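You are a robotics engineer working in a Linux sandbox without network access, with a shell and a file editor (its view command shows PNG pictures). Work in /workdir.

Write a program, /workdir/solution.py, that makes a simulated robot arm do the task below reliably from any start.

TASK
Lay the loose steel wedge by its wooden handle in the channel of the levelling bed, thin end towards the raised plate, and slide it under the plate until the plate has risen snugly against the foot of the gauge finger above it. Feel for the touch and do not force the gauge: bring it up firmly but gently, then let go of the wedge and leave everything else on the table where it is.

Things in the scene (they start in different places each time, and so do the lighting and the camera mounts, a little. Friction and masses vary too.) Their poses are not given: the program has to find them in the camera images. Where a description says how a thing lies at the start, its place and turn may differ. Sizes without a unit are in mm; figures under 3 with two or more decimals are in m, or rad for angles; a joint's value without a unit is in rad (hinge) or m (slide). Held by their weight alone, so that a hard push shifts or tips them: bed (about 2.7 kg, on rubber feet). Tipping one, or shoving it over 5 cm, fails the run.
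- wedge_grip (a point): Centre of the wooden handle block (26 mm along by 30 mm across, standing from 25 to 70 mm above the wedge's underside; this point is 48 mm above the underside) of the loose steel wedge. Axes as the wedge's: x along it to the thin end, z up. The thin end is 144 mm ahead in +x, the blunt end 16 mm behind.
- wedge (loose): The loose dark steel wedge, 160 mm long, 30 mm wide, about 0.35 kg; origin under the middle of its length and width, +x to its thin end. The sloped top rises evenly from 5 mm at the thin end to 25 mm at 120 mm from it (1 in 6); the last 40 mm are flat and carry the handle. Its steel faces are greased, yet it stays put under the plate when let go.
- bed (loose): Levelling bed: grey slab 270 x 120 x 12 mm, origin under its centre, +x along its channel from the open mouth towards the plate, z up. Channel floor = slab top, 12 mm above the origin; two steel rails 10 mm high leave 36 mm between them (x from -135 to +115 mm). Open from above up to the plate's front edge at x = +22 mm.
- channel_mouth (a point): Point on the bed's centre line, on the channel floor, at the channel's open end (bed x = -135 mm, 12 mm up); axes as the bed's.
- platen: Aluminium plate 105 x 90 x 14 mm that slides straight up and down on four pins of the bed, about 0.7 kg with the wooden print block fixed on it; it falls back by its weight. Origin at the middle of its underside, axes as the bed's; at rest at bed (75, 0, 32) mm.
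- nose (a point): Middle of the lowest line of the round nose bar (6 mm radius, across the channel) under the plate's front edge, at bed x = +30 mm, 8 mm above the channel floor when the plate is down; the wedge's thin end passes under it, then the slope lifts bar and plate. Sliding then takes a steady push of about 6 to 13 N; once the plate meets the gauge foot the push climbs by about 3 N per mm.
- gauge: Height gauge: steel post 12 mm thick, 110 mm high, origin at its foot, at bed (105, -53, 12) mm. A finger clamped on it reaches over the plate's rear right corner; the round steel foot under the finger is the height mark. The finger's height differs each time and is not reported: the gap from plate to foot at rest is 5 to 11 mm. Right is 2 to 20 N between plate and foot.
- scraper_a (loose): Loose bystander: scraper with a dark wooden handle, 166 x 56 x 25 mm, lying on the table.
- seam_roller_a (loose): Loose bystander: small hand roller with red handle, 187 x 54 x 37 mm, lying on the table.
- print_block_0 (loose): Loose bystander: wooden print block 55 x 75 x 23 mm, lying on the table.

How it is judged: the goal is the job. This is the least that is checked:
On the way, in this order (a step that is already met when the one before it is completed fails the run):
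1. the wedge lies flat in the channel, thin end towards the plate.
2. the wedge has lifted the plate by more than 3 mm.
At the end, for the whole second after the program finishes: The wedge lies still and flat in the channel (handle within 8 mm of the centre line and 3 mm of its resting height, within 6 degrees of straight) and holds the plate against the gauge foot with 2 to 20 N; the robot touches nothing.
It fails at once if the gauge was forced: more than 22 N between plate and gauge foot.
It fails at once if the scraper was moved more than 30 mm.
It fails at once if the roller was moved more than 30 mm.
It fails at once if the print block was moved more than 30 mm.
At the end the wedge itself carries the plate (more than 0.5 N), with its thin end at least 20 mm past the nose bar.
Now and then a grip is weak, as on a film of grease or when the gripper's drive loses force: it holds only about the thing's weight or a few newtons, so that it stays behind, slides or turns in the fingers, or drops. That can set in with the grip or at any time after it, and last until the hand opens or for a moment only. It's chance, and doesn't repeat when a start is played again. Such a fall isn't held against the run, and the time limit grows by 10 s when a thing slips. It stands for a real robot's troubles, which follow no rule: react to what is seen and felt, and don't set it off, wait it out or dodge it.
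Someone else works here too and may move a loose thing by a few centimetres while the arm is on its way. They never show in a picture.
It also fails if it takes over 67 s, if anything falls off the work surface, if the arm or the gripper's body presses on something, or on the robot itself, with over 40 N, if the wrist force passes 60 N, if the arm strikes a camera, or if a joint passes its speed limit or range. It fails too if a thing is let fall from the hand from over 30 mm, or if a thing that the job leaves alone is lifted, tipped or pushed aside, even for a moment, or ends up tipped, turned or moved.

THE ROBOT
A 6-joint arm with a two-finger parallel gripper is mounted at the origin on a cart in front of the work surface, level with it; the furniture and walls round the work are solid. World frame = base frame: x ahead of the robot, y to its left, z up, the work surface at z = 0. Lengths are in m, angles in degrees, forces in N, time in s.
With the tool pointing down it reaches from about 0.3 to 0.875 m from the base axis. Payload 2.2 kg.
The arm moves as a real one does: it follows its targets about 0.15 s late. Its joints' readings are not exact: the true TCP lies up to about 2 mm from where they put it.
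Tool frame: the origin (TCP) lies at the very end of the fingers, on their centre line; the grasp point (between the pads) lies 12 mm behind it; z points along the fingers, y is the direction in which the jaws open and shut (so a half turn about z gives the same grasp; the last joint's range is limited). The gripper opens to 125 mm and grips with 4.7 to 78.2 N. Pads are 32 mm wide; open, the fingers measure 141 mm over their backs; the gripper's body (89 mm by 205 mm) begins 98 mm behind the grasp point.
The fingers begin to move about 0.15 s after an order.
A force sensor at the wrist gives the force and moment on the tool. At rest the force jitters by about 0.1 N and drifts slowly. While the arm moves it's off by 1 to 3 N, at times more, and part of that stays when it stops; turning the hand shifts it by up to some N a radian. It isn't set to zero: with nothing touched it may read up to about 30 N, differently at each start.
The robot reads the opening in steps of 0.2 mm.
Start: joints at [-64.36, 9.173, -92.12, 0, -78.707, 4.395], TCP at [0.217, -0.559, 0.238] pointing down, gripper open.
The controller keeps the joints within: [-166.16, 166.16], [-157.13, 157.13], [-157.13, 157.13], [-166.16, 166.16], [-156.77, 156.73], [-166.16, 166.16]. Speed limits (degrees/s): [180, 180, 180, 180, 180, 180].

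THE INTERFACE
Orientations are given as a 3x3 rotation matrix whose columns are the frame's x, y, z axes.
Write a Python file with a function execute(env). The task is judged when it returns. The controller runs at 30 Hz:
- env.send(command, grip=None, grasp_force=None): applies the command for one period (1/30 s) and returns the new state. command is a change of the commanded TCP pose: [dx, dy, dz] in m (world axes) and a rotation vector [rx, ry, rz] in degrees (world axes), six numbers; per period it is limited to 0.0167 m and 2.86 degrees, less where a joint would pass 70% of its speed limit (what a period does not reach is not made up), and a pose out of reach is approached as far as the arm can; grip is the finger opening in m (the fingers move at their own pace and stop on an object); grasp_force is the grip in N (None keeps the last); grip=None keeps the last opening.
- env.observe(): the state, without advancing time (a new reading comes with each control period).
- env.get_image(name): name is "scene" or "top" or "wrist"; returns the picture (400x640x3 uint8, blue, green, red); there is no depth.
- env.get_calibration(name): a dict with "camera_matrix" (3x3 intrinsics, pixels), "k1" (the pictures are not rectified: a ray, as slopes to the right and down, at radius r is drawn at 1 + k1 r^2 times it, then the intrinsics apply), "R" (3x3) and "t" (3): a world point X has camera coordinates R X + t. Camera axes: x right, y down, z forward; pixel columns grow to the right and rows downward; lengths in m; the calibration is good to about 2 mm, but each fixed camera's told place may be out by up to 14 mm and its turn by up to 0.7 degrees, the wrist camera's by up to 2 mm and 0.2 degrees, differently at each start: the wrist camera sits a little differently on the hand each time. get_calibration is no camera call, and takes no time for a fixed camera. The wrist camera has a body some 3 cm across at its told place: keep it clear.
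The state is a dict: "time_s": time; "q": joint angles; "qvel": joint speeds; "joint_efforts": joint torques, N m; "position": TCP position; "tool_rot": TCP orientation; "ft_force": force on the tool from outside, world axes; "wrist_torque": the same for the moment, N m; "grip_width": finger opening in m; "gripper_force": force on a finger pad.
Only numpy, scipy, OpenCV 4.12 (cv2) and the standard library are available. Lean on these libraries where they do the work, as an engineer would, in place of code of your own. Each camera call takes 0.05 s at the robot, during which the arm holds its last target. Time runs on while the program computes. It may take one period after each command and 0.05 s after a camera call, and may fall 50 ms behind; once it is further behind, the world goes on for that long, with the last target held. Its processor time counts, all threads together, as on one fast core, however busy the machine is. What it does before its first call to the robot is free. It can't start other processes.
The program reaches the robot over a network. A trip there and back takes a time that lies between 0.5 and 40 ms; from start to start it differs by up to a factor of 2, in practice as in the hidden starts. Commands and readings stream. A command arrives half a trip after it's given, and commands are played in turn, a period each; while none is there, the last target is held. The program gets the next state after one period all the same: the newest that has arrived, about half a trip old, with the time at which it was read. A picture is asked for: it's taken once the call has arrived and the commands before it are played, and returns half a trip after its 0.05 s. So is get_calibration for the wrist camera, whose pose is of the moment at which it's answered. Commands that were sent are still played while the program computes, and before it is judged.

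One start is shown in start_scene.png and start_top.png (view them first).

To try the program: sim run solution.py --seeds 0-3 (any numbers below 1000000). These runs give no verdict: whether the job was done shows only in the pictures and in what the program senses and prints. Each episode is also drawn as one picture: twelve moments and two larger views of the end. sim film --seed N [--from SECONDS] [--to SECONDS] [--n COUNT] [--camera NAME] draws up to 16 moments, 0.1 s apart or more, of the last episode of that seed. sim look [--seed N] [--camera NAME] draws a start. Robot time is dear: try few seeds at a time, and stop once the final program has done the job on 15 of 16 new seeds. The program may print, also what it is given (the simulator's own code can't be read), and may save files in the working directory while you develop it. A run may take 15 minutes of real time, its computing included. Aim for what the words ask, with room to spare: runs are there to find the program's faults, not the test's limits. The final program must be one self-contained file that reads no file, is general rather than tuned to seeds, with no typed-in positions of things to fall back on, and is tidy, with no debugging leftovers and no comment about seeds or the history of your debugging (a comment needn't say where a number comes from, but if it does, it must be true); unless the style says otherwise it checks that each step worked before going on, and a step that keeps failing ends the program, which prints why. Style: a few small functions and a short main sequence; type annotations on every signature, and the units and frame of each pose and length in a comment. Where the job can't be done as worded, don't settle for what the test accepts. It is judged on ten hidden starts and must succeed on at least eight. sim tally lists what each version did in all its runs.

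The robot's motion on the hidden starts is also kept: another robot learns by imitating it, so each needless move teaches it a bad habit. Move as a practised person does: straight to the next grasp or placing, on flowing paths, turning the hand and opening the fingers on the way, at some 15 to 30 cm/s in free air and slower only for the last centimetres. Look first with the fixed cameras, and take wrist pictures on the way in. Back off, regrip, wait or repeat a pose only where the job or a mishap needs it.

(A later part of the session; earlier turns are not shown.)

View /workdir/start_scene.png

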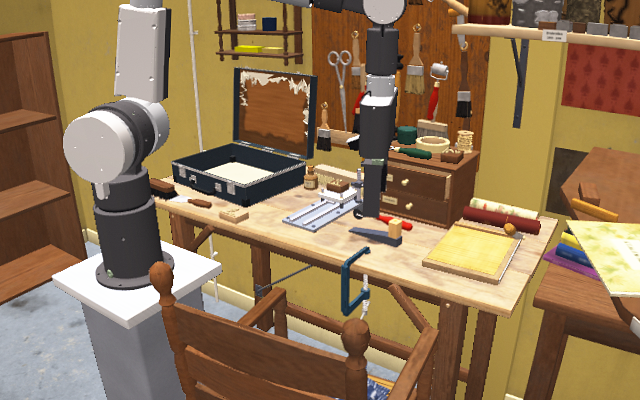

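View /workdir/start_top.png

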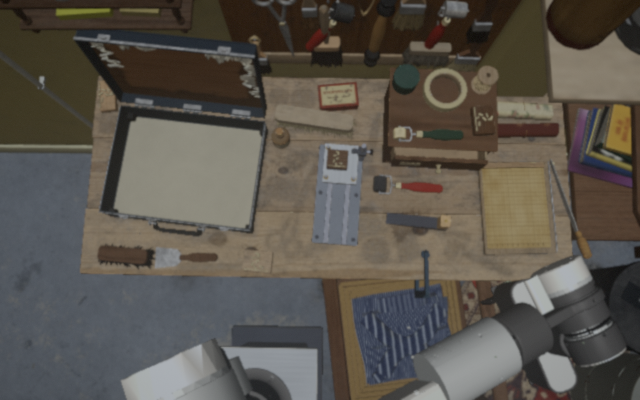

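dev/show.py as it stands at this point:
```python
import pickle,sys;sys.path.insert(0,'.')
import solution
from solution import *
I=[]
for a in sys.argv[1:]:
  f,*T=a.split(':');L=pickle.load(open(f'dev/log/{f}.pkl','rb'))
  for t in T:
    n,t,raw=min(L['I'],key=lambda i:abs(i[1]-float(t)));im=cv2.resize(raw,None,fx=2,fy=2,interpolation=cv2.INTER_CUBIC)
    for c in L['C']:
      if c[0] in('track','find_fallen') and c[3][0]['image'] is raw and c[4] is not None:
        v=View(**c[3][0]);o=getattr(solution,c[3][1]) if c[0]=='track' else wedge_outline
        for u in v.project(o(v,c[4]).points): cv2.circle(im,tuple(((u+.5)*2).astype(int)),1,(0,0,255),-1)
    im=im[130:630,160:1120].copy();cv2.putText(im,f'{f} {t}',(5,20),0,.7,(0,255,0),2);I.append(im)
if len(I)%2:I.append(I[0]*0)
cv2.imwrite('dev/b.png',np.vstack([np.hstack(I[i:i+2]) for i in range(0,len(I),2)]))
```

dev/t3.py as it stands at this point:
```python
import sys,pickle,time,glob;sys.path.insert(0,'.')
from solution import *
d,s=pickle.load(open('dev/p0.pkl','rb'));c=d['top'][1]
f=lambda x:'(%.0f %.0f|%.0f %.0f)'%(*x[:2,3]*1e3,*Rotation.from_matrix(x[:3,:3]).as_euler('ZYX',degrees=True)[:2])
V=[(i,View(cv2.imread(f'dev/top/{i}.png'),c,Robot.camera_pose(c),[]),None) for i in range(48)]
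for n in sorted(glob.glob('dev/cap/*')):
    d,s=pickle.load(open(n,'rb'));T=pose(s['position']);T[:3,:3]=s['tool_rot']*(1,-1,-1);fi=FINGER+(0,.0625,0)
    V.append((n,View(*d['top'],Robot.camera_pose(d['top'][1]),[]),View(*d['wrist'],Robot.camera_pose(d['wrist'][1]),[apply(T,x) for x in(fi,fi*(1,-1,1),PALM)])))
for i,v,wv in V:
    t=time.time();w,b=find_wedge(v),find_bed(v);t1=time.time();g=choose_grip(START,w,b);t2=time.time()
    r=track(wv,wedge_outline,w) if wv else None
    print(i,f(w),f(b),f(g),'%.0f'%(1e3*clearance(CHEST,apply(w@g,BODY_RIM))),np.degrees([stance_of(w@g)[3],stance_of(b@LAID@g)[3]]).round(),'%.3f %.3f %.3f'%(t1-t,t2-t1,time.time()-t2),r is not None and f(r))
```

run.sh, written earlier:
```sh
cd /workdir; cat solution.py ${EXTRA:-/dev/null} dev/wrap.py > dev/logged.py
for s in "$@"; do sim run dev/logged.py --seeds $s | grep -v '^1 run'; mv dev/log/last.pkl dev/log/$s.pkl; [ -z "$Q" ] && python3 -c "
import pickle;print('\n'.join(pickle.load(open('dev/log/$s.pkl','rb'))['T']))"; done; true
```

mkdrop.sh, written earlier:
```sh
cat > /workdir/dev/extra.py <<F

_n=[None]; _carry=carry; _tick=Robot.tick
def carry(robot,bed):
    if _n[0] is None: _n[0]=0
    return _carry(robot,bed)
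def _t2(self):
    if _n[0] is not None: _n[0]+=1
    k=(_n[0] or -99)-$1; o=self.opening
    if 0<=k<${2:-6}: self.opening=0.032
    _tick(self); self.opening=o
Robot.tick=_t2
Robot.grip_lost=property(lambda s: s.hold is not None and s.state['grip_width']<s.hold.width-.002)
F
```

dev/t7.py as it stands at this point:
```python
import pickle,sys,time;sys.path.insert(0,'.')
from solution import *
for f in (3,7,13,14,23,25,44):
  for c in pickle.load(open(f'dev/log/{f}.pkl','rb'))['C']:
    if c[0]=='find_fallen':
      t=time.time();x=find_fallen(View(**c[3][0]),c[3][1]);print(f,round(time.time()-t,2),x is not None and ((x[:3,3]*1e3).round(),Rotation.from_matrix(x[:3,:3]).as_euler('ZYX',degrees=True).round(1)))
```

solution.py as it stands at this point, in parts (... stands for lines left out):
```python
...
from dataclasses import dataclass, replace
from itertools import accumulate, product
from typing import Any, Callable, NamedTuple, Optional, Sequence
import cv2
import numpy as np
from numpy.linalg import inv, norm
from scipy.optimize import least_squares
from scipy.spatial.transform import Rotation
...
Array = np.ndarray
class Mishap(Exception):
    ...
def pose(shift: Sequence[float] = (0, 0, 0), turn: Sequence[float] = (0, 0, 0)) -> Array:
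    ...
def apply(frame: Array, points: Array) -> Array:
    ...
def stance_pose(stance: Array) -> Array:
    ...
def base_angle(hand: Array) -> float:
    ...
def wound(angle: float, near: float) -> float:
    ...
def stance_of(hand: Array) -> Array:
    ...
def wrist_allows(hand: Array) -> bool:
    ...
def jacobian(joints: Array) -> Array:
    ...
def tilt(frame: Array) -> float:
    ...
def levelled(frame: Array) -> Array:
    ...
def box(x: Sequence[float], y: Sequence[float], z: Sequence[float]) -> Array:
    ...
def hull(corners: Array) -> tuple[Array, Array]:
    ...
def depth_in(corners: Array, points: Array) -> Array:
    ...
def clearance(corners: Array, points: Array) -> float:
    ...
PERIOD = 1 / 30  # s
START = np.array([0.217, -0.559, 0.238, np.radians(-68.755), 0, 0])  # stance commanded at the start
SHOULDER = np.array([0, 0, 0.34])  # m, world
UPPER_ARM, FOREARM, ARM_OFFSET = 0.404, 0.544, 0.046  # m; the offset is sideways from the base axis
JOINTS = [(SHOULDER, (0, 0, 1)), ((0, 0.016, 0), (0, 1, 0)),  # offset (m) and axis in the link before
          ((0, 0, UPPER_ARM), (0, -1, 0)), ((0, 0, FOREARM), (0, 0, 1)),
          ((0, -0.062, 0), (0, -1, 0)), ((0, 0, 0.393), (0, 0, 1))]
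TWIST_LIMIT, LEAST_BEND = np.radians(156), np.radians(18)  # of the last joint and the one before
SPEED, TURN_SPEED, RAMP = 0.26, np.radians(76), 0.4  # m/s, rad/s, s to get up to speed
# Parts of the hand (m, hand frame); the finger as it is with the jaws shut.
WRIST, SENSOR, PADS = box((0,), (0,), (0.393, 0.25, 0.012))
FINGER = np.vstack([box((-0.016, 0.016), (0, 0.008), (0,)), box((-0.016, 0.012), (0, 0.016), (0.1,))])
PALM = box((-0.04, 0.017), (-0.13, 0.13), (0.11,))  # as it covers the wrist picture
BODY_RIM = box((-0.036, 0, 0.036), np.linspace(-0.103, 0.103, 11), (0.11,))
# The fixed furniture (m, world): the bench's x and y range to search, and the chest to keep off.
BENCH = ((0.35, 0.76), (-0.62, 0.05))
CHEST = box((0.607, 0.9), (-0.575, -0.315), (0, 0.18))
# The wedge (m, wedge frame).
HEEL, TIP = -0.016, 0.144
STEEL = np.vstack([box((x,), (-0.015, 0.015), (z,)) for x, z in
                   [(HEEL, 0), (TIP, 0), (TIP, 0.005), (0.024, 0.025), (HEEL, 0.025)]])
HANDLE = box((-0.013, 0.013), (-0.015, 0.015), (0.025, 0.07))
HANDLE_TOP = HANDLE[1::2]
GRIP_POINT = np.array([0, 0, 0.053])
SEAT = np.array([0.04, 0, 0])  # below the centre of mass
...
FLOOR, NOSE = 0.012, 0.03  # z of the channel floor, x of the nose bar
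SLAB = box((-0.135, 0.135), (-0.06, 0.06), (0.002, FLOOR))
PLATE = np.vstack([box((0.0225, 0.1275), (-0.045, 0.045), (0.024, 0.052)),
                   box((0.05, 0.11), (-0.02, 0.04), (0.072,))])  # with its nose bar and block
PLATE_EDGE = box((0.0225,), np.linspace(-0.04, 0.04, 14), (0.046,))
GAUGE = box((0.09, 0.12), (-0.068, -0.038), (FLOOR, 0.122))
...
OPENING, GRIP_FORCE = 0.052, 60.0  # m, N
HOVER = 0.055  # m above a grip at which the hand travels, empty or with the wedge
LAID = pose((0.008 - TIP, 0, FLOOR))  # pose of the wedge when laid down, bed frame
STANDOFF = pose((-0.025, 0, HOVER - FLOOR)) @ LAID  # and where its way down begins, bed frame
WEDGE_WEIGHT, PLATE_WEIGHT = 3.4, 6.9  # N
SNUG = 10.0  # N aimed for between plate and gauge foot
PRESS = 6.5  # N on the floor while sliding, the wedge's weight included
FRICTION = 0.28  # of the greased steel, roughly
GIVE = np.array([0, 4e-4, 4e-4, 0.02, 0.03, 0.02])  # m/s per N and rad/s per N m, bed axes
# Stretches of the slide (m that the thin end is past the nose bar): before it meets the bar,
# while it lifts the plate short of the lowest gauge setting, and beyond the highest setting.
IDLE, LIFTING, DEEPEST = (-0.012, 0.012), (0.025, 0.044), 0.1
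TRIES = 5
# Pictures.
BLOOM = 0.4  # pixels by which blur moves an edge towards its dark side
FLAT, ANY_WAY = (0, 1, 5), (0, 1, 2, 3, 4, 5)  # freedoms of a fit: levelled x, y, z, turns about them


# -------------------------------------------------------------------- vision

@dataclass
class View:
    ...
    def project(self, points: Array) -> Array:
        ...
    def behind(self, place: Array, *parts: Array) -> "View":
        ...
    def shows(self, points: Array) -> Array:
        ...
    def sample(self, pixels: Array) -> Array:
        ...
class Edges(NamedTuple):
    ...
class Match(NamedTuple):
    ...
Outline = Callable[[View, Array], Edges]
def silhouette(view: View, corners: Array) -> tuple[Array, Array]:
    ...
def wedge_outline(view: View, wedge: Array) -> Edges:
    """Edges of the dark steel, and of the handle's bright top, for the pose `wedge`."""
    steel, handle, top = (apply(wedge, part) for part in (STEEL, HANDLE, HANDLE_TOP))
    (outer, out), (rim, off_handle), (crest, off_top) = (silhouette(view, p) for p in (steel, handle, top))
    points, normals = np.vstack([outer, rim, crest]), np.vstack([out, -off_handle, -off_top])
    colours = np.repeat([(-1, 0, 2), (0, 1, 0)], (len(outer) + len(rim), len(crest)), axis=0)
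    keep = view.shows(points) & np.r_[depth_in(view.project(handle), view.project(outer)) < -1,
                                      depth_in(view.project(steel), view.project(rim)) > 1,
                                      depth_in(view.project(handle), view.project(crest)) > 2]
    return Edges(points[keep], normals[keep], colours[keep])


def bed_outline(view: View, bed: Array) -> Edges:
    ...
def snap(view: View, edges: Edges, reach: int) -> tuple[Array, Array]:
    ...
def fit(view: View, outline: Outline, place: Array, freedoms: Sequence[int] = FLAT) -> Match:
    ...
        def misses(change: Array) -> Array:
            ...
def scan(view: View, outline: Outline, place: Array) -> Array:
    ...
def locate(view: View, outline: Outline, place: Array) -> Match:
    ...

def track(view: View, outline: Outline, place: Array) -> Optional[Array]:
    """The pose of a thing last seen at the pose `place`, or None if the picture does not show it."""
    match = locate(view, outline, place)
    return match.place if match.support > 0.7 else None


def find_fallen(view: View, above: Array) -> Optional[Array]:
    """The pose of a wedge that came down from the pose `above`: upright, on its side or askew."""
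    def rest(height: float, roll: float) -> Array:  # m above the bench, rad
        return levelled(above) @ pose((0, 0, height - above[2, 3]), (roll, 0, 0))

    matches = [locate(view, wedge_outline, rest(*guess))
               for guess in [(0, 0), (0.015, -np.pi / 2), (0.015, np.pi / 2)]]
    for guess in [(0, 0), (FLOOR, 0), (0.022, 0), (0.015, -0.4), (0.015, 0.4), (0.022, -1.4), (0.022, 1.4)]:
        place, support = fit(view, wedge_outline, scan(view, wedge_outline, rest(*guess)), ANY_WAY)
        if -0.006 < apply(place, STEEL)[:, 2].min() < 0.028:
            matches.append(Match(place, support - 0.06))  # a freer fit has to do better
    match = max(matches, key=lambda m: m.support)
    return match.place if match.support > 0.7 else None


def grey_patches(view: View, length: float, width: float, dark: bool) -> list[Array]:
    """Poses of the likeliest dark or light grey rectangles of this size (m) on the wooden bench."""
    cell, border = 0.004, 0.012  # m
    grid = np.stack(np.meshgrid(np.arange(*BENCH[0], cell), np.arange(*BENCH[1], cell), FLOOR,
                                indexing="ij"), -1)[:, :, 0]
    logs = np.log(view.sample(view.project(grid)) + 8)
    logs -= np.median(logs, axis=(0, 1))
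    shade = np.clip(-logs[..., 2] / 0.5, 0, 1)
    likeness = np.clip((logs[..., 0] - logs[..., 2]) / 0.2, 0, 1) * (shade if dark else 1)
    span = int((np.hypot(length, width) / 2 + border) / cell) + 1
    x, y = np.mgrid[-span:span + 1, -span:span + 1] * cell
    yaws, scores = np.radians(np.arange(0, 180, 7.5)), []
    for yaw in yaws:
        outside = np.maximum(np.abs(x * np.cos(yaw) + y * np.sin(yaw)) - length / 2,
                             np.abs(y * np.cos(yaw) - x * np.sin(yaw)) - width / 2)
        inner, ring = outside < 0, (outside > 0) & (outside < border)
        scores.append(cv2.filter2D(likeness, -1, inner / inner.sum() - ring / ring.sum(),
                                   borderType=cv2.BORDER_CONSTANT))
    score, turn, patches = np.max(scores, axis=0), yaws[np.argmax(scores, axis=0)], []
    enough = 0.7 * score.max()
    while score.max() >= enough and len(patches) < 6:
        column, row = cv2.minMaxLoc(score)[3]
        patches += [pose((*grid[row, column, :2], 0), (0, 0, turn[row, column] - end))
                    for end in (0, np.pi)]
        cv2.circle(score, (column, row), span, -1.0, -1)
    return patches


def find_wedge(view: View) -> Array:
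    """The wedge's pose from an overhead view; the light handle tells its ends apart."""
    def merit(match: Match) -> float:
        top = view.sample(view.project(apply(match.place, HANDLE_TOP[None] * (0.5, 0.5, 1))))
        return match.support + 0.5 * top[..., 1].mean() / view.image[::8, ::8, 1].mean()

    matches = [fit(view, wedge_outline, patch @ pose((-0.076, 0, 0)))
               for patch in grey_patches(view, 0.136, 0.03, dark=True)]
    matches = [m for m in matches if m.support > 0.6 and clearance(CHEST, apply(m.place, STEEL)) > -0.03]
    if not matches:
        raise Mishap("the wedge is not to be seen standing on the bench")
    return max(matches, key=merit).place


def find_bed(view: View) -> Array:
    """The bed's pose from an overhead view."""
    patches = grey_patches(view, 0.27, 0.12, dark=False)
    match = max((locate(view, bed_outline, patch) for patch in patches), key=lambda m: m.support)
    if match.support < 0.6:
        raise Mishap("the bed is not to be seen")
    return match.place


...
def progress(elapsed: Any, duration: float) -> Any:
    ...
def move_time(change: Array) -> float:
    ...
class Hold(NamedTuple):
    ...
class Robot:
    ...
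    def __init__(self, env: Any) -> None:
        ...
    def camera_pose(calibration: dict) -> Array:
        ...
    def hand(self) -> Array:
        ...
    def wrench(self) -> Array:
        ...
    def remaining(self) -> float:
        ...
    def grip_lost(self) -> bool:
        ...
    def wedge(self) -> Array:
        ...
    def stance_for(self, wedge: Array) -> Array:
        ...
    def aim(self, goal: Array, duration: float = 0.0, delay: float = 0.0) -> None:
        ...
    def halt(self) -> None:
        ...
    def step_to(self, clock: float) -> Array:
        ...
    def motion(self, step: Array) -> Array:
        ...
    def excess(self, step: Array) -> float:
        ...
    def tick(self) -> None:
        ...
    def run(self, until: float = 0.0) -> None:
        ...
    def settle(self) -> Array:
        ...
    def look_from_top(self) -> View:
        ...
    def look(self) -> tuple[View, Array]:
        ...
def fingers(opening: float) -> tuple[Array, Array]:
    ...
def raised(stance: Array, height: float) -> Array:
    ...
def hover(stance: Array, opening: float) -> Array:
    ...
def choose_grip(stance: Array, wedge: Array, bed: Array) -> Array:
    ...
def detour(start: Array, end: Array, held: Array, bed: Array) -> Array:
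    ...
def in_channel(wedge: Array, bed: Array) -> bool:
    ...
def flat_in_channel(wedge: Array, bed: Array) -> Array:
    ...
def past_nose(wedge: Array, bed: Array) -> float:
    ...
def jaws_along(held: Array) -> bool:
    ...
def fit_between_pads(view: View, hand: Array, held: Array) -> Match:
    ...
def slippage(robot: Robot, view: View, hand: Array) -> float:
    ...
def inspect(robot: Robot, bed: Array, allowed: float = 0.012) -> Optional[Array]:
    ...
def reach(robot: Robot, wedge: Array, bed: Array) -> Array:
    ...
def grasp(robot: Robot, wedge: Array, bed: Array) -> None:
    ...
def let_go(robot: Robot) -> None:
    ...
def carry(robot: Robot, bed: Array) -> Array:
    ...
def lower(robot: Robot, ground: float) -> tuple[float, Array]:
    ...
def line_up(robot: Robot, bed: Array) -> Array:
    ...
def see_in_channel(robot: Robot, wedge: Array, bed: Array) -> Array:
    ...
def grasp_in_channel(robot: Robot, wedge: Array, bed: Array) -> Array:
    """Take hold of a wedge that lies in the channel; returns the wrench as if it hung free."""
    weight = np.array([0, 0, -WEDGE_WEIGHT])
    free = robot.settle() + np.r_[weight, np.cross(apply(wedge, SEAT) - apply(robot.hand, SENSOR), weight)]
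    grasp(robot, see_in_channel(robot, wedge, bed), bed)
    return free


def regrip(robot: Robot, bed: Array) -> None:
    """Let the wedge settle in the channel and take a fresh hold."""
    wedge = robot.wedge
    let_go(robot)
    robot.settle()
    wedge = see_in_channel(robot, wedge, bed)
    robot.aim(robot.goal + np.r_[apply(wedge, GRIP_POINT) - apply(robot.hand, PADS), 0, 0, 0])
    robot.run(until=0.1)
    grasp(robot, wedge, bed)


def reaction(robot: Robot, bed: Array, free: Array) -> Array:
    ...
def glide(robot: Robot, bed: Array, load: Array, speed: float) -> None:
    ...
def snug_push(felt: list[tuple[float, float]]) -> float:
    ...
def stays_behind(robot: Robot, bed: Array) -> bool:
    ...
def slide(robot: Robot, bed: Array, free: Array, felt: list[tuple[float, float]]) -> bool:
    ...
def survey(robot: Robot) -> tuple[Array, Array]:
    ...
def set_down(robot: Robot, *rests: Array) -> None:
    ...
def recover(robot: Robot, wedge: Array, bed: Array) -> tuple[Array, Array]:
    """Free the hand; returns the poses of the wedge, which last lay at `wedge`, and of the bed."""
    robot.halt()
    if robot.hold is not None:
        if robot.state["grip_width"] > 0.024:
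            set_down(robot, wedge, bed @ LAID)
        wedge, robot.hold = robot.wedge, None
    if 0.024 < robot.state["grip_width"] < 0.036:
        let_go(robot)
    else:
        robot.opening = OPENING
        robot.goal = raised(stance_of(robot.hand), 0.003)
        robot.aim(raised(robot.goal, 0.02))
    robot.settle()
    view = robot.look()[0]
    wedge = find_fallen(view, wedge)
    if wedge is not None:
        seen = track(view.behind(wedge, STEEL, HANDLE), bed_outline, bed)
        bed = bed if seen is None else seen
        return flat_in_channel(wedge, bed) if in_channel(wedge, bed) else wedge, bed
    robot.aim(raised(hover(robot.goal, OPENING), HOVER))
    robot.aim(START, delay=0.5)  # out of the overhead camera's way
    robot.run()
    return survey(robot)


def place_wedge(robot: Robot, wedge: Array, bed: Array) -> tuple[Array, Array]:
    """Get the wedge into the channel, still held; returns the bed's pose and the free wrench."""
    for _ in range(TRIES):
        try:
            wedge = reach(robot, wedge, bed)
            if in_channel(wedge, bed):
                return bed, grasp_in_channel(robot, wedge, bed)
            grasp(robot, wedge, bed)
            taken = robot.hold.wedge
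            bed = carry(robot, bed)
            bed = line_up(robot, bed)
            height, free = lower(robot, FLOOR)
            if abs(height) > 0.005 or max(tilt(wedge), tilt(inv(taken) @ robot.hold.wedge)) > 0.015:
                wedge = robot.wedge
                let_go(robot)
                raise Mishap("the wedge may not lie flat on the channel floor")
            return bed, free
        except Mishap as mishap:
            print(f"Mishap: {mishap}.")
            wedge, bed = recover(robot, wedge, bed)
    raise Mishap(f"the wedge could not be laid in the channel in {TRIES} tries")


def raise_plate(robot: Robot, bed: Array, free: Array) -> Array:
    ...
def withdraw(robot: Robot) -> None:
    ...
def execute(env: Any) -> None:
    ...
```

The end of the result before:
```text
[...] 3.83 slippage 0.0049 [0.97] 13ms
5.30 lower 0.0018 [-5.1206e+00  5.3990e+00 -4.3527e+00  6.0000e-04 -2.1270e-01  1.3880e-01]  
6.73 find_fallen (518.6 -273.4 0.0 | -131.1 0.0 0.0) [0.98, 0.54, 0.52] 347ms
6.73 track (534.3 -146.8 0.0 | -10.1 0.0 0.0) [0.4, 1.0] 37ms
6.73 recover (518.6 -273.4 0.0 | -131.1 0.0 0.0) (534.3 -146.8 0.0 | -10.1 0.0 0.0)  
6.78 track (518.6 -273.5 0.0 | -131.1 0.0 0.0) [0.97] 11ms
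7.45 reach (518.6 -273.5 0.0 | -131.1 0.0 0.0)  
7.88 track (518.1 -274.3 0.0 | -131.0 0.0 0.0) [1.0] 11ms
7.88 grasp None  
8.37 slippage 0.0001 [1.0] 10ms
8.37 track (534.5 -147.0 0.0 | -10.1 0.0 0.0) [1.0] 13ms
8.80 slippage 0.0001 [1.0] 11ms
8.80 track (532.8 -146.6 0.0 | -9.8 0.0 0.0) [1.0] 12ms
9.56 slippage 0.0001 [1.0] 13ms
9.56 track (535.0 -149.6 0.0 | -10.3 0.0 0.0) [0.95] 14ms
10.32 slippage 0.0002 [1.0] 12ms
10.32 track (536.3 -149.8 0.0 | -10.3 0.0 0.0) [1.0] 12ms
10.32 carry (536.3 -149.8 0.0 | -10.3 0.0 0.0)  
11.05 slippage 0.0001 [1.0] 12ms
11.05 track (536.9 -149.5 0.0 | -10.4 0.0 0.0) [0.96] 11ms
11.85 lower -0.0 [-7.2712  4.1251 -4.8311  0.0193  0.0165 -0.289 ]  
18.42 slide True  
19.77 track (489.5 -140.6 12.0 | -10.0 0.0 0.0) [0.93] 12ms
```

```bash
cd /workdir; cp dev/log/23.pkl dev/log/23d.pkl; cp dev/log/18.pkl dev/log/18d.pkl; python3 dev/show.py 23:5.4:10.9 18:5.4:6.34:8.0:14.1
```

View /workdir/dev/b.png

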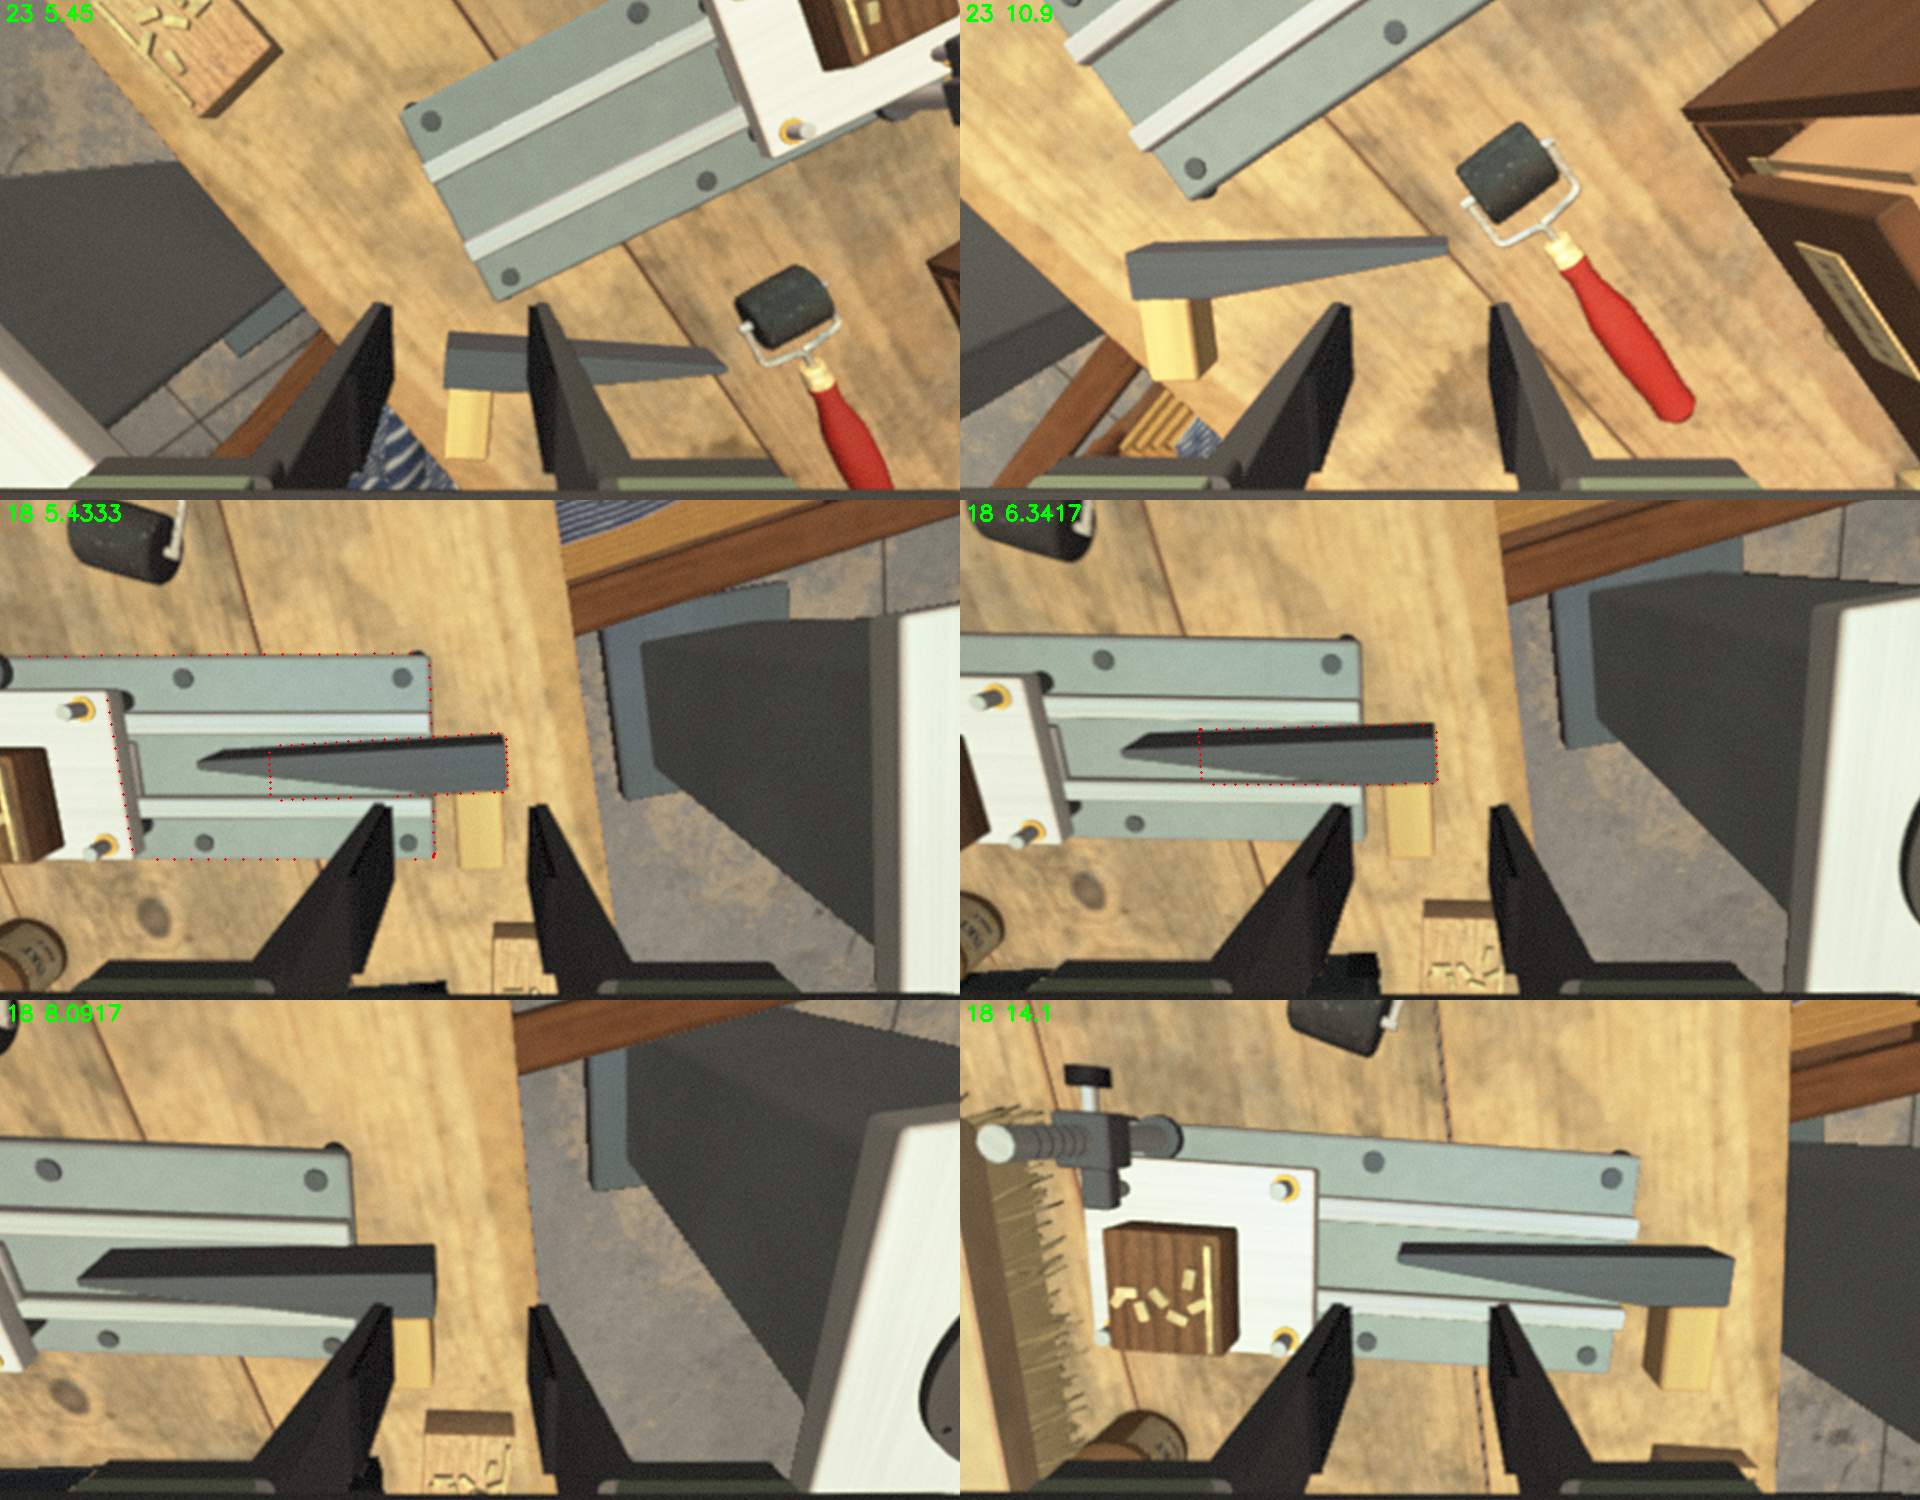

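```bash
cd /workdir; python3 - <<'E'
s=open('solution.py').read()
def rep(a,b):
    global s
    assert s.count(a)==1,(a,s.count(a)); s=s.replace(a,b)
def between(a,b,new):
    global s
    i=s.index(a);j=s.index(b,i) if b else len(s); s=s[:i]+new+s[j:]
between("def find_fallen","def grey_patches",'''def greyness(view: View, dark: bool) -> tuple[Array, Array, Array]:
    """A grid of bench points (m, world), how grey (and dark) each looks from 0 to 1, and which show."""
    grid = np.stack(np.meshgrid(np.arange(*BENCH[0], CELL), np.arange(*BENCH[1], CELL), FLOOR,
                                indexing="ij"), -1)[:, :, 0]
    shown = view.shows(grid)
    logs = np.log(view.sample(view.project(grid)) + 8)
    logs -= np.median(logs[shown], axis=0)
    shade = np.clip(-logs[..., 2] / 0.5, 0, 1) if dark else 1
    return grid, np.clip((logs[..., 0] - logs[..., 2]) / 0.2, 0, 1) * shade * shown, shown


''')
between("    cell, border = 0.004","    span = int(",'''    grid, likeness, _ = greyness(view, dark)
    border = 0.012  # m
''')
rep("border) / cell) + 1","border) / CELL) + 1");rep("span + 1] * cell","span + 1] * CELL")
rep("BLOOM = 0.4 ","CELL = 0.004  # m between the bench points that are searched\nBLOOM = 0.4 ")
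rep("((0.35, 0.76)","((0.335, 0.76)")
rep("def find_bed(",'''def find_fallen(view: View, near: Array) -> Optional[Array]:
    """The pose of a wedge that came down near the pose `near`: upright, on its side or askew."""
    grid, likeness, shown = greyness(view, dark=True)
    pixels, gain = view.project(grid[shown]), (likeness[shown] - 0.5) / 300

    def merit(match: Match) -> float:
        steel, handle = (depth_in(view.project(apply(match.place, p)), pixels) > 0 for p in (STEEL, HANDLE))
        return match.support + gain[steel & ~handle].sum()

    guesses = [on_bench(patch @ pose((back, 0, 0), (roll, 0, 0)) @ pose((0, 0, -0.01)))
               for patch in grey_patches(view, 0.15, 0.03, dark=True)
               if norm(patch[:3, 3] - apply(near, SEAT)) < 0.18
               for back, roll in product((-0.044, -0.064, -0.084), (0, -np.pi / 2, np.pi / 2))]
    lying = sorted((fit(view, wedge_outline, guess) for guess in guesses), key=merit)[-3:]
    matches = list(lying)
    for match, roll in product(lying, (0, -0.35, 0.35)):
        place, support = fit(view, wedge_outline, match.place @ pose(turn=(roll, 0, 0)), ANY_WAY)
        if -0.008 < apply(place, STEEL)[:, 2].min() < 0.028:
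            matches.append(Match(place, support - 0.06))  # a freer fit has to do better
    matches = [match for match in matches if match.support > 0.72]
    return max(matches, key=merit).place if matches else None


def find_bed(''')
rep("def find_wedge(",'''def on_bench(wedge: Array) -> Array:
    """The pose `wedge`, moved up or down until the steel touches the bench."""
    return pose((0, 0, -apply(wedge, STEEL)[:, 2].min())) @ wedge


def find_wedge(''')
between("    robot.settle()\n    view = robot.look()[0]","def place_wedge",'''    for rise in (0.0, 0.08):  # m: from higher up the camera sees more of the bench
        robot.aim(raised(robot.goal, rise))
        robot.run(until=0.3)
        robot.settle()
        view = robot.look()[0]
        fallen = find_fallen(view, wedge)
        if fallen is not None:
            seen = track(view.behind(fallen, STEEL, HANDLE), bed_outline, bed)
            bed = bed if seen is None else seen
            return flat_in_channel(fallen, bed) if in_channel(fallen, bed) else fallen, bed
    raise Mishap("the wedge cannot be found again")


''')
open('solution.py','w').write(s)
E
cat > dev/t7.py <<'E'
import pickle,sys,time;sys.path.insert(0,'.')
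from solution import *
for f in (3,7,13,14,21,25,44,'23d','18d'):
  for c in pickle.load(open(f'dev/log/{f}.pkl','rb'))['C']:
    if c[0]=='find_fallen' and c[1]<16:
      v=View(**c[3][0]);t=time.time();x=find_fallen(v,c[3][1]);print(f,round(time.time()-t,2),x is not None and ((x[:3,3]*1e3).round(),Rotation.from_matrix(x[:3,:3]).as_euler('ZYX',degrees=True).round(1),round(fit(v,wedge_outline,x)[1],2)))
E
OMP_NUM_THREADS=1 python3 dev/t7.py;  OMP_NUM_THREADS=1 python3 dev/t3.py | cut -c1-42 | paste - - - -
```

```text
3 0.46 (array([ 362., -267.,    0.]), array([-7.2,  0. ,  0. ]), 0.93)
7 0.5 (array([ 390., -121.,   10.]), array([-6.7, -6.7,  0. ]), 0.99)
13 0.49 False
14 0.47 (array([ 447., -258.,    0.]), array([-49.3,   0. ,   0. ]), 0.91)
21 0.5 (array([ 519., -273.,    0.]), array([-131.1,    0. ,    0. ]), 0.97)
25 0.49 (array([ 382., -207.,    0.]), array([-4.6,  0. ,  0. ]), 0.99)
25 0.45 (array([ 385., -206.,    0.]), array([-4.8,  0. ,  0. ]), 1.0)
44 0.49 (array([ 351., -235.,   14.]), array([10.6, -0.2, -0.2]), 0.89)
23d 0.71 (array([ 436., -183.,  110.]), array([-55.1,  33.8,  69.7]), 0.79)
23d 0.47 (array([ 403., -208.,   15.]), array([-39.5,  -2. ,  69.7]), 0.81)
18d 0.48 False
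18d 0.47 False
18d 0.47 (array([ 397., -134.,   24.]), array([-10. ,  -9.7, -68. ]), 0.75)
0 (449 -497|37 0) (574 -189|-12 0) (0 0|-9	1 (526 -379|-129 0) (594 -109|12 0) (0 3|9	2 (533 -290|-160 0) (553 -169|-9 0) (0 0|9	3 (399 -286|-5 0) (552 -139|3 0) (0 0|-90 
4 (557 -293|-93 0) (560 -146|-9 0) (0 0|90	5 (389 -362|-21 0) (545 -155|-4 0) (0 0|-9	6 (527 -408|-134 0) (564 -129|-4 0) (0 5|9	7 (395 -273|9 0) (568 -105|-6 0) (0 0|-90 
8 (460 -303|-17 0) (541 -97|13 0) (0 0|-90	9 (523 -350|-103 0) (559 -178|-9 0) (0 0|9	10 (567 -375|-98 0) (549 -147|4 0) (0 3|90	11 (564 -394|-140 0) (524 -175|-13 0) (0 7
12 (566 -351|-119 0) (565 -118|-10 0) (0 3	13 (406 -325|-24 0) (568 -170|-5 0) (0 0|-	14 (475 -368|-79 0) (576 -136|-3 0) (0 0|9	15 (512 -474|110 0) (579 -163|-15 0) (0 0|
16 (455 -457|-22 0) (544 -199|-2 0) (0 0|-	17 (484 -328|-71 0) (569 -158|-2 0) (0 0|9	18 (402 -220|-30 0) (573 -152|-14 0) (0 0|	19 (538 -412|131 0) (557 -160|-10 0) (-0 -
20 (420 -392|-4 0) (572 -164|-4 0) (0 0|-9	21 (517 -247|-134 0) (536 -122|-12 0) (0 0	22 (481 -321|-65 0) (515 -187|3 0) (0 0|-9	23 (452 -212|-97 0) (595 -128|-11 0) (0 0|
24 (535 -481|133 0) (554 -203|0 0) (-0 -5|	25 (448 -443|77 0) (585 -118|-12 0) (0 0|-	26 (487 -258|5 0) (554 -144|5 0) (0 0|-90 	27 (529 -380|-142 0) (583 -130|-6 0) (0 7|
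28 (525 -312|154 0) (553 -121|7 0) (3 -0|1	29 (453 -303|-68 0) (543 -175|-7 0) (0 0|-	30 (472 -335|-88 0) (564 -155|1 0) (0 0|90	31 (577 -289|-141 0) (604 -177|4 0) (0 0|9
32 (568 -310|-173 0) (552 -161|-4 0) (0 5|	33 (484 -373|101 0) (532 -151|-12 0) (0 0|	34 (467 -327|16 0) (553 -140|5 0) (0 0|-90	35 (377 -256|-59 0) (562 -159|-6 0) (0 0|-
36 (383 -402|17 0) (523 -195|-5 0) (0 0|-9	37 (381 -358|-22 0) (494 -225|4 0) (0 0|-9	38 (489 -307|-92 0) (512 -165|-1 0) (0 0|9	39 (525 -441|117 0) (556 -165|-4 0) (-0 -3
40 (450 -472|113 0) (580 -163|-19 0) (0 0|	41 (431 -375|-51 0) (487 -227|-1 0) (0 0|-	42 (489 -400|125 0) (574 -157|1 0) (0 0|-9	43 (433 -498|-1 0) (549 -213|9 0) (0 0|-90
44 (385 -351|-7 0) (515 -205|12 0) (0 0|-9	45 (526 -431|118 0) (538 -103|9 0) (-0 -3|	46 (398 -397|22 0) (561 -210|5 0) (0 0|-90	47 (533 -413|-129 0) (558 -188|13 0) (0 5|
dev/cap/0.pkl (449 -497|37 0) (574 -189|-1	dev/cap/10.pkl (540 -409|-100 0) (527 -176	dev/cap/11.pkl (556 -402|-139 0) (511 -184	dev/cap/12.pkl (556 -366|-118 0) (548 -128
dev/cap/20.pkl (395 -434|-5 0) (550 -205|-	dev/cap/27.pkl (514 -419|-139 0) (561 -162	dev/cap/28.pkl (495 -326|150 0) (536 -137|	dev/cap/32.pkl (557 -312|-173 0) (541 -160
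dev/cap/36.pkl (388 -417|20 0) (517 -202|-	dev/cap/4.pkl (546 -308|-94 0) (555 -163|-	dev/cap/45.pkl (533 -463|117 0) (552 -133|
```

```bash
cd /workdir; python3 - <<'E'
s=open('solution.py').read()
def rep(a,b):
    global s
    assert s.count(a)==1,(a,s.count(a)); s=s.replace(a,b)
def between(a,b,new):
    global s
    i=s.index(a);j=s.index(b,i) if b else len(s); s=s[:i]+new+s[j:]
between("    keep = view.shows(points) & np.r_[depth_in","    return Edges(points[keep]",'''    eye = (inv(wedge) @ view.camera)[2, 3]  # below the handle's foot, the steel is in front
    foot, head = eye > HANDLE[:2, 2]
    keep = view.shows(points) & np.r_[(depth_in(view.project(handle), view.project(outer)) < -1) | ~foot,
                                      (depth_in(view.project(steel), view.project(rim)) > 1) & foot,
                                      (depth_in(view.project(handle), view.project(crest)) > 2) & head]
''')
rep("np.clip(-logs[..., 2] / 0.5, 0, 1)","np.interp(logs[..., 1], (-0.35, -0.1), (1, 0))")
rep("[:, 2].min() < 0.028:","[:, 2].min() < 0.028 and abs(place[2, 0]) < 0.2:")
open('solution.py','w').write(s)
E
OMP_NUM_THREADS=1 python3 dev/t7.py;  OMP_NUM_THREADS=1 python3 dev/t3.py | cut -c1-42 | paste - - - -
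```

```text
3 0.48 (array([ 362., -267.,    0.]), array([-7.2,  0. ,  0. ]), 0.93)
7 0.49 (array([ 390., -121.,   10.]), array([-6.7, -6.7,  0. ]), 0.99)
13 0.48 (array([ 400., -161.,   13.]), array([-6.6, -0.3, -0.5]), 0.93)
14 0.45 (array([ 447., -258.,    0.]), array([-49.3,   0. ,   0. ]), 0.91)
21 0.49 (array([ 519., -273.,    0.]), array([-131.1,    0. ,    0. ]), 0.97)
25 0.47 (array([ 382., -207.,    0.]), array([-4.6,  0. ,  0. ]), 0.99)
25 0.45 (array([ 385., -206.,    0.]), array([-4.8,  0. ,  0. ]), 1.0)
44 0.51 (array([ 351., -235.,   14.]), array([10.5, -0.2, -0.1]), 0.89)
23d 0.69 (array([ 403., -208.,   15.]), array([-40.7,   0. ,  90. ]), 1.0)
23d 0.46 (array([ 404., -207.,   15.]), array([-40.7,   0. ,  90. ]), 0.99)
18d 0.48 (array([ 396., -137.,   28.]), array([ -7.7,  -1. , -90.4]), 0.97)
18d 0.5 (array([ 395., -136.,   28.]), array([ -7.9,  -0.8, -89.9]), 0.94)
18d 0.47 (array([ 396., -137.,   29.]), array([ -7.3,   0.6, -90.3]), 0.99)
0 (449 -497|37 0) (574 -189|-12 0) (0 0|-9	1 (526 -379|-129 0) (594 -109|12 0) (0 3|9	2 (533 -290|-160 0) (553 -169|-9 0) (0 0|9	3 (399 -286|-5 0) (552 -139|3 0) (0 0|-90 
4 (557 -293|-93 0) (560 -146|-9 0) (0 0|90	5 (389 -362|-21 0) (545 -155|-4 0) (0 0|-9	6 (527 -408|-134 0) (564 -129|-4 0) (0 5|9	7 (395 -273|9 0) (568 -105|-6 0) (0 0|-90 
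8 (460 -303|-17 0) (541 -97|13 0) (0 0|-90	9 (523 -350|-103 0) (559 -178|-9 0) (0 0|9	10 (567 -375|-98 0) (549 -147|4 0) (0 3|90	11 (564 -394|-140 0) (524 -175|-13 0) (0 7
12 (566 -351|-119 0) (565 -118|-10 0) (0 3	13 (406 -325|-24 0) (568 -170|-5 0) (0 0|-	14 (475 -368|-79 0) (576 -136|-3 0) (0 0|9	15 (512 -474|110 0) (579 -163|-15 0) (0 0|
16 (455 -457|-22 0) (544 -199|-2 0) (0 0|-	17 (484 -328|-71 0) (569 -158|-2 0) (0 0|9	18 (402 -220|-30 0) (573 -152|-14 0) (0 0|	19 (538 -412|131 0) (557 -160|-10 0) (-0 -
20 (420 -392|-4 0) (572 -164|-4 0) (0 0|-9	21 (517 -247|-134 0) (536 -122|-12 0) (0 0	22 (481 -321|-65 0) (515 -187|3 0) (0 0|-9	23 (452 -212|-97 0) (595 -128|-11 0) (0 0|
24 (535 -481|133 0) (554 -203|0 0) (-0 -5|	25 (448 -443|77 0) (585 -118|-12 0) (0 0|-	26 (487 -258|5 0) (554 -144|5 0) (0 0|-90 	27 (529 -380|-142 0) (583 -130|-6 0) (0 7|
28 (525 -312|154 0) (553 -121|7 0) (3 -0|1	29 (453 -303|-68 0) (543 -175|-7 0) (0 0|-	30 (472 -335|-88 0) (564 -155|1 0) (0 0|90	31 (577 -289|-141 0) (604 -177|4 0) (0 0|9
32 (568 -310|-173 0) (552 -161|-4 0) (0 5|	33 (484 -373|101 0) (532 -151|-12 0) (0 0|	34 (467 -327|16 0) (553 -140|5 0) (0 0|-90	35 (377 -256|-59 0) (562 -159|-6 0) (0 0|-
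36 (383 -402|17 0) (523 -195|-5 0) (0 0|-9	37 (381 -358|-22 0) (494 -225|4 0) (0 0|-9	38 (489 -307|-92 0) (512 -165|-1 0) (0 0|9	39 (525 -441|117 0) (556 -165|-4 0) (-0 -3
40 (450 -472|113 0) (580 -163|-19 0) (0 0|	41 (431 -375|-51 0) (487 -227|-1 0) (0 0|-	42 (489 -400|125 0) (574 -157|1 0) (0 0|-9	43 (433 -498|-1 0) (549 -213|9 0) (0 0|-90
44 (385 -351|-7 0) (515 -205|12 0) (0 0|-9	45 (526 -431|118 0) (538 -103|9 0) (-0 -3|	46 (398 -397|22 0) (561 -210|5 0) (0 0|-90	47 (533 -413|-129 0) (558 -188|13 0) (0 5|
dev/cap/0.pkl (449 -497|37 0) (574 -189|-1	dev/cap/10.pkl (540 -409|-100 0) (527 -176	dev/cap/11.pkl (556 -402|-139 0) (511 -184	dev/cap/12.pkl (556 -366|-118 0) (548 -128
dev/cap/20.pkl (395 -434|-5 0) (550 -205|-	dev/cap/27.pkl (514 -419|-139 0) (561 -162	dev/cap/28.pkl (495 -326|150 0) (536 -137|	dev/cap/32.pkl (557 -312|-173 0) (541 -160
dev/cap/36.pkl (388 -417|20 0) (517 -202|-	dev/cap/4.pkl (546 -308|-94 0) (555 -163|-	dev/cap/45.pkl (533 -463|117 0) (552 -133|
```

```bash
cd /workdir; for a in "23 36" "18 26"; do set -- $a; bash dev/mkdrop.sh $2 4; EXTRA=dev/extra.py bash dev/run.sh $1 | grep -v -e ' fit ' -e detour -e 'None \[0.0, 0.0'; done
```

```text
seed 23: ran (23.54 s, 1.79 s of it while the program computed)
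  peaks (forces smoothed over 0.04 s; joint_speed as a share of its limit): {'wrist_N': 6.41, 'joint_speed': 0.6}; upsets: ['wedge was moved 27 mm at 1.0 s']
  printed:
    Mishap: the fingers lost their hold.
    Mishap: the wrist camera does not show the wedge where it was.
    Stopped: the wedge cannot be found again.
seed 23 drawn, picture: /workdir/pics/film_34_23.png
0.12 find_wedge (428.1 -258.9 0.0 | -96.2 0.0 0.0)  87ms
0.18 find_bed (570.0 -169.9 0.0 | -10.1 0.0 0.0)  80ms
0.23 track (425.9 -248.1 0.0 | -94.0 0.0 0.0) [1.0] 13ms
1.46 track (447.7 -231.9 0.0 | -94.5 0.0 0.0) [0.22, 0.95] 38ms
2.12 track (446.2 -233.5 0.0 | -94.2 0.0 0.0) [0.89] 12ms
2.78 reach (446.2 -233.5 0.0 | -94.2 0.0 0.0)  
3.22 track (446.1 -235.5 0.0 | -94.2 0.0 0.0) [0.99] 13ms
3.22 grasp None  
3.72 slippage 0.0007 [1.0] 12ms
3.72 track (569.7 -159.2 0.0 | -9.9 0.0 0.0) [0.28, 0.84] 36ms
4.35 slippage 0.0004 [1.0] 12ms
4.35 track (568.1 -158.7 0.0 | -9.3 0.0 0.0) [0.95] 13ms
6.20 find_fallen (403.1 -207.8 15.0 | -40.4 0.0 90.0) [1.0, 1.0, 1.0] 744ms
6.20 track (570.3 -161.9 0.0 | -9.7 0.0 0.0) [0.95] 11ms
6.20 recover (403.1 -207.8 15.0 | -40.4 0.0 90.0) (570.3 -161.9 0.0 | -9.7 0.0 0.0)  
6.26 track (403.1 -207.6 15.0 | -40.5 0.0 90.0) [1.0] 10ms
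6.52 track (403.3 -207.8 15.0 | -40.4 0.0 90.0) [1.0] 12ms
9.65 track (406.2 -199.0 15.0 | -40.8 0.0 90.0) [0.7, 0.71] 38ms
12.95 track (401.7 -206.1 15.0 | -40.0 0.0 90.0) [0.92] 14ms
16.31 track (406.8 -199.2 15.0 | -40.8 0.0 90.0) [0.82, 0.81] 42ms
19.67 track (401.7 -206.4 15.0 | -40.2 0.0 90.0) [1.0] 17ms
20.75 find_fallen None [0.48, 0.61, 0.54] 554ms
22.19 find_fallen None [0.65, 0.67, 0.69] 573ms
seed 18: ran (26.98 s, 1.12 s of it while the program computed)
  peaks (forces smoothed over 0.04 s; joint_speed as a share of its limit): {'wrist_N': 14.13, 'joint_speed': 0.58}; upsets: ['wedge was moved 35 mm at 1.5 s']
  printed:
    Mishap: the fingers lost their hold.
    Mishap: the wedge may not lie flat on the channel floor.
    idle 1.2 lift 5.9 target 12.7 past 59.4 [-13.23  -0.15   8.24   0.04  -0.3    0.04] (1.0 -1.6 -41.6 | -90.3 0.0 0.0) (-54.6 -1.2 10.9 | -0.5 -0.1 0.0)
    Done: the plate is snug, with the thin end 58 mm past the nose bar.
seed 18 drawn, picture: /workdir/pics/film_35_18.png
0.11 find_wedge (391.3 -222.7 0.0 | -25.7 0.0 0.0)  87ms
0.17 find_bed (559.0 -142.7 0.0 | -10.5 0.0 0.0)  83ms
0.23 track (387.5 -231.3 0.0 | -26.2 0.0 0.0) [1.0] 13ms
1.42 track (390.2 -229.5 0.0 | -26.6 0.0 0.0) [1.0] 12ms
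2.07 track (400.2 -196.2 0.0 | -26.4 0.0 0.0) [0.23, 0.81] 43ms
2.52 track (400.3 -196.0 0.0 | -26.2 0.0 0.0) [0.82, 0.82] 39ms
3.19 reach (400.3 -196.0 0.0 | -26.2 0.0 0.0)  
3.61 track (400.7 -197.7 0.0 | -26.3 0.0 0.0) [0.93] 13ms
3.61 grasp None  
4.10 slippage 0.0001 [0.93] 10ms
4.10 track (558.2 -149.3 0.0 | -10.6 0.0 0.0) [1.0] 14ms
4.65 slippage 0.0006 [0.97] 11ms
4.65 track (557.4 -148.3 0.0 | -10.3 0.0 0.0) [1.0] 13ms
4.65 carry (557.4 -148.3 0.0 | -10.3 0.0 0.0)  
5.98 find_fallen (398.2 -137.9 31.2 | -3.9 0.4 -90.3) [0.96, 0.96, 0.58] 522ms
5.98 track (556.5 -151.0 0.0 | -10.5 0.0 0.0) [1.0] 12ms
5.98 recover (398.2 -137.9 31.2 | -3.9 0.4 -90.3) (556.5 -151.0 0.0 | -10.5 0.0 0.0)  
6.03 track (398.3 -137.9 31.2 | -3.9 0.4 -90.3) [0.96] 12ms
6.32 track (398.4 -138.0 31.2 | -4.0 0.4 -90.3) [0.94] 10ms
9.44 track (400.2 -141.3 31.2 | -4.4 0.4 -90.3) [0.73, 0.74] 35ms
10.11 reach (400.2 -141.3 31.2 | -4.4 0.4 -90.3)  
10.53 track None [0.34, 0.4] 42ms
10.53 grasp None  
11.02 slippage 0.0008 [0.78] 12ms
11.02 track None [0.35, 0.58] 38ms
11.73 slippage 0.0006 [0.88] 12ms
11.73 track (559.1 -157.2 0.0 | -10.5 0.0 0.0) [0.79, 0.78] 37ms
12.49 slippage 0.0006 [0.86] 12ms
12.49 track (554.8 -156.5 0.0 | -10.9 0.0 0.0) [1.0] 12ms
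12.49 carry (554.8 -156.5 0.0 | -10.9 0.0 0.0)  
13.21 slippage 0.0005 [0.93] 12ms
13.21 track (553.7 -157.5 0.0 | -10.7 0.0 0.0) [1.0] 12ms
14.44 lower -0.0012 [ 0.2276 -6.3865 -4.1943 -1.5393  0.4475  0.4559]  
16.11 find_fallen (421.3 -131.3 10.6 | -11.0 -0.2 0.2) [0.92, 0.61, 0.62] 531ms
16.11 track (553.7 -157.0 0.0 | -10.6 0.0 0.0) [1.0] 12ms
16.11 recover (421.2 -132.1 12.0 | -10.6 0.0 0.0) (553.7 -157.0 0.0 | -10.6 0.0 0.0)  
16.16 track (420.9 -131.8 12.0 | -10.8 0.0 0.0) [0.88, 0.88] 35ms
16.72 track (420.8 -132.0 12.0 | -11.1 0.0 0.0) [0.91] 13ms
17.37 track (420.9 -133.9 12.0 | -10.8 0.0 0.0) [0.8, 0.8] 36ms
18.03 reach (420.9 -133.9 12.0 | -10.8 0.0 0.0)  
18.55 track (421.9 -133.4 12.0 | -11.1 0.0 0.0) [0.88, 0.88] 38ms
18.98 track (423.1 -133.4 12.0 | -11.1 0.0 0.0) [0.96] 13ms
18.98 grasp None  
24.27 slide True  
25.62 track (498.1 -148.4 12.0 | -10.2 0.0 0.0) [0.97] 14ms
```

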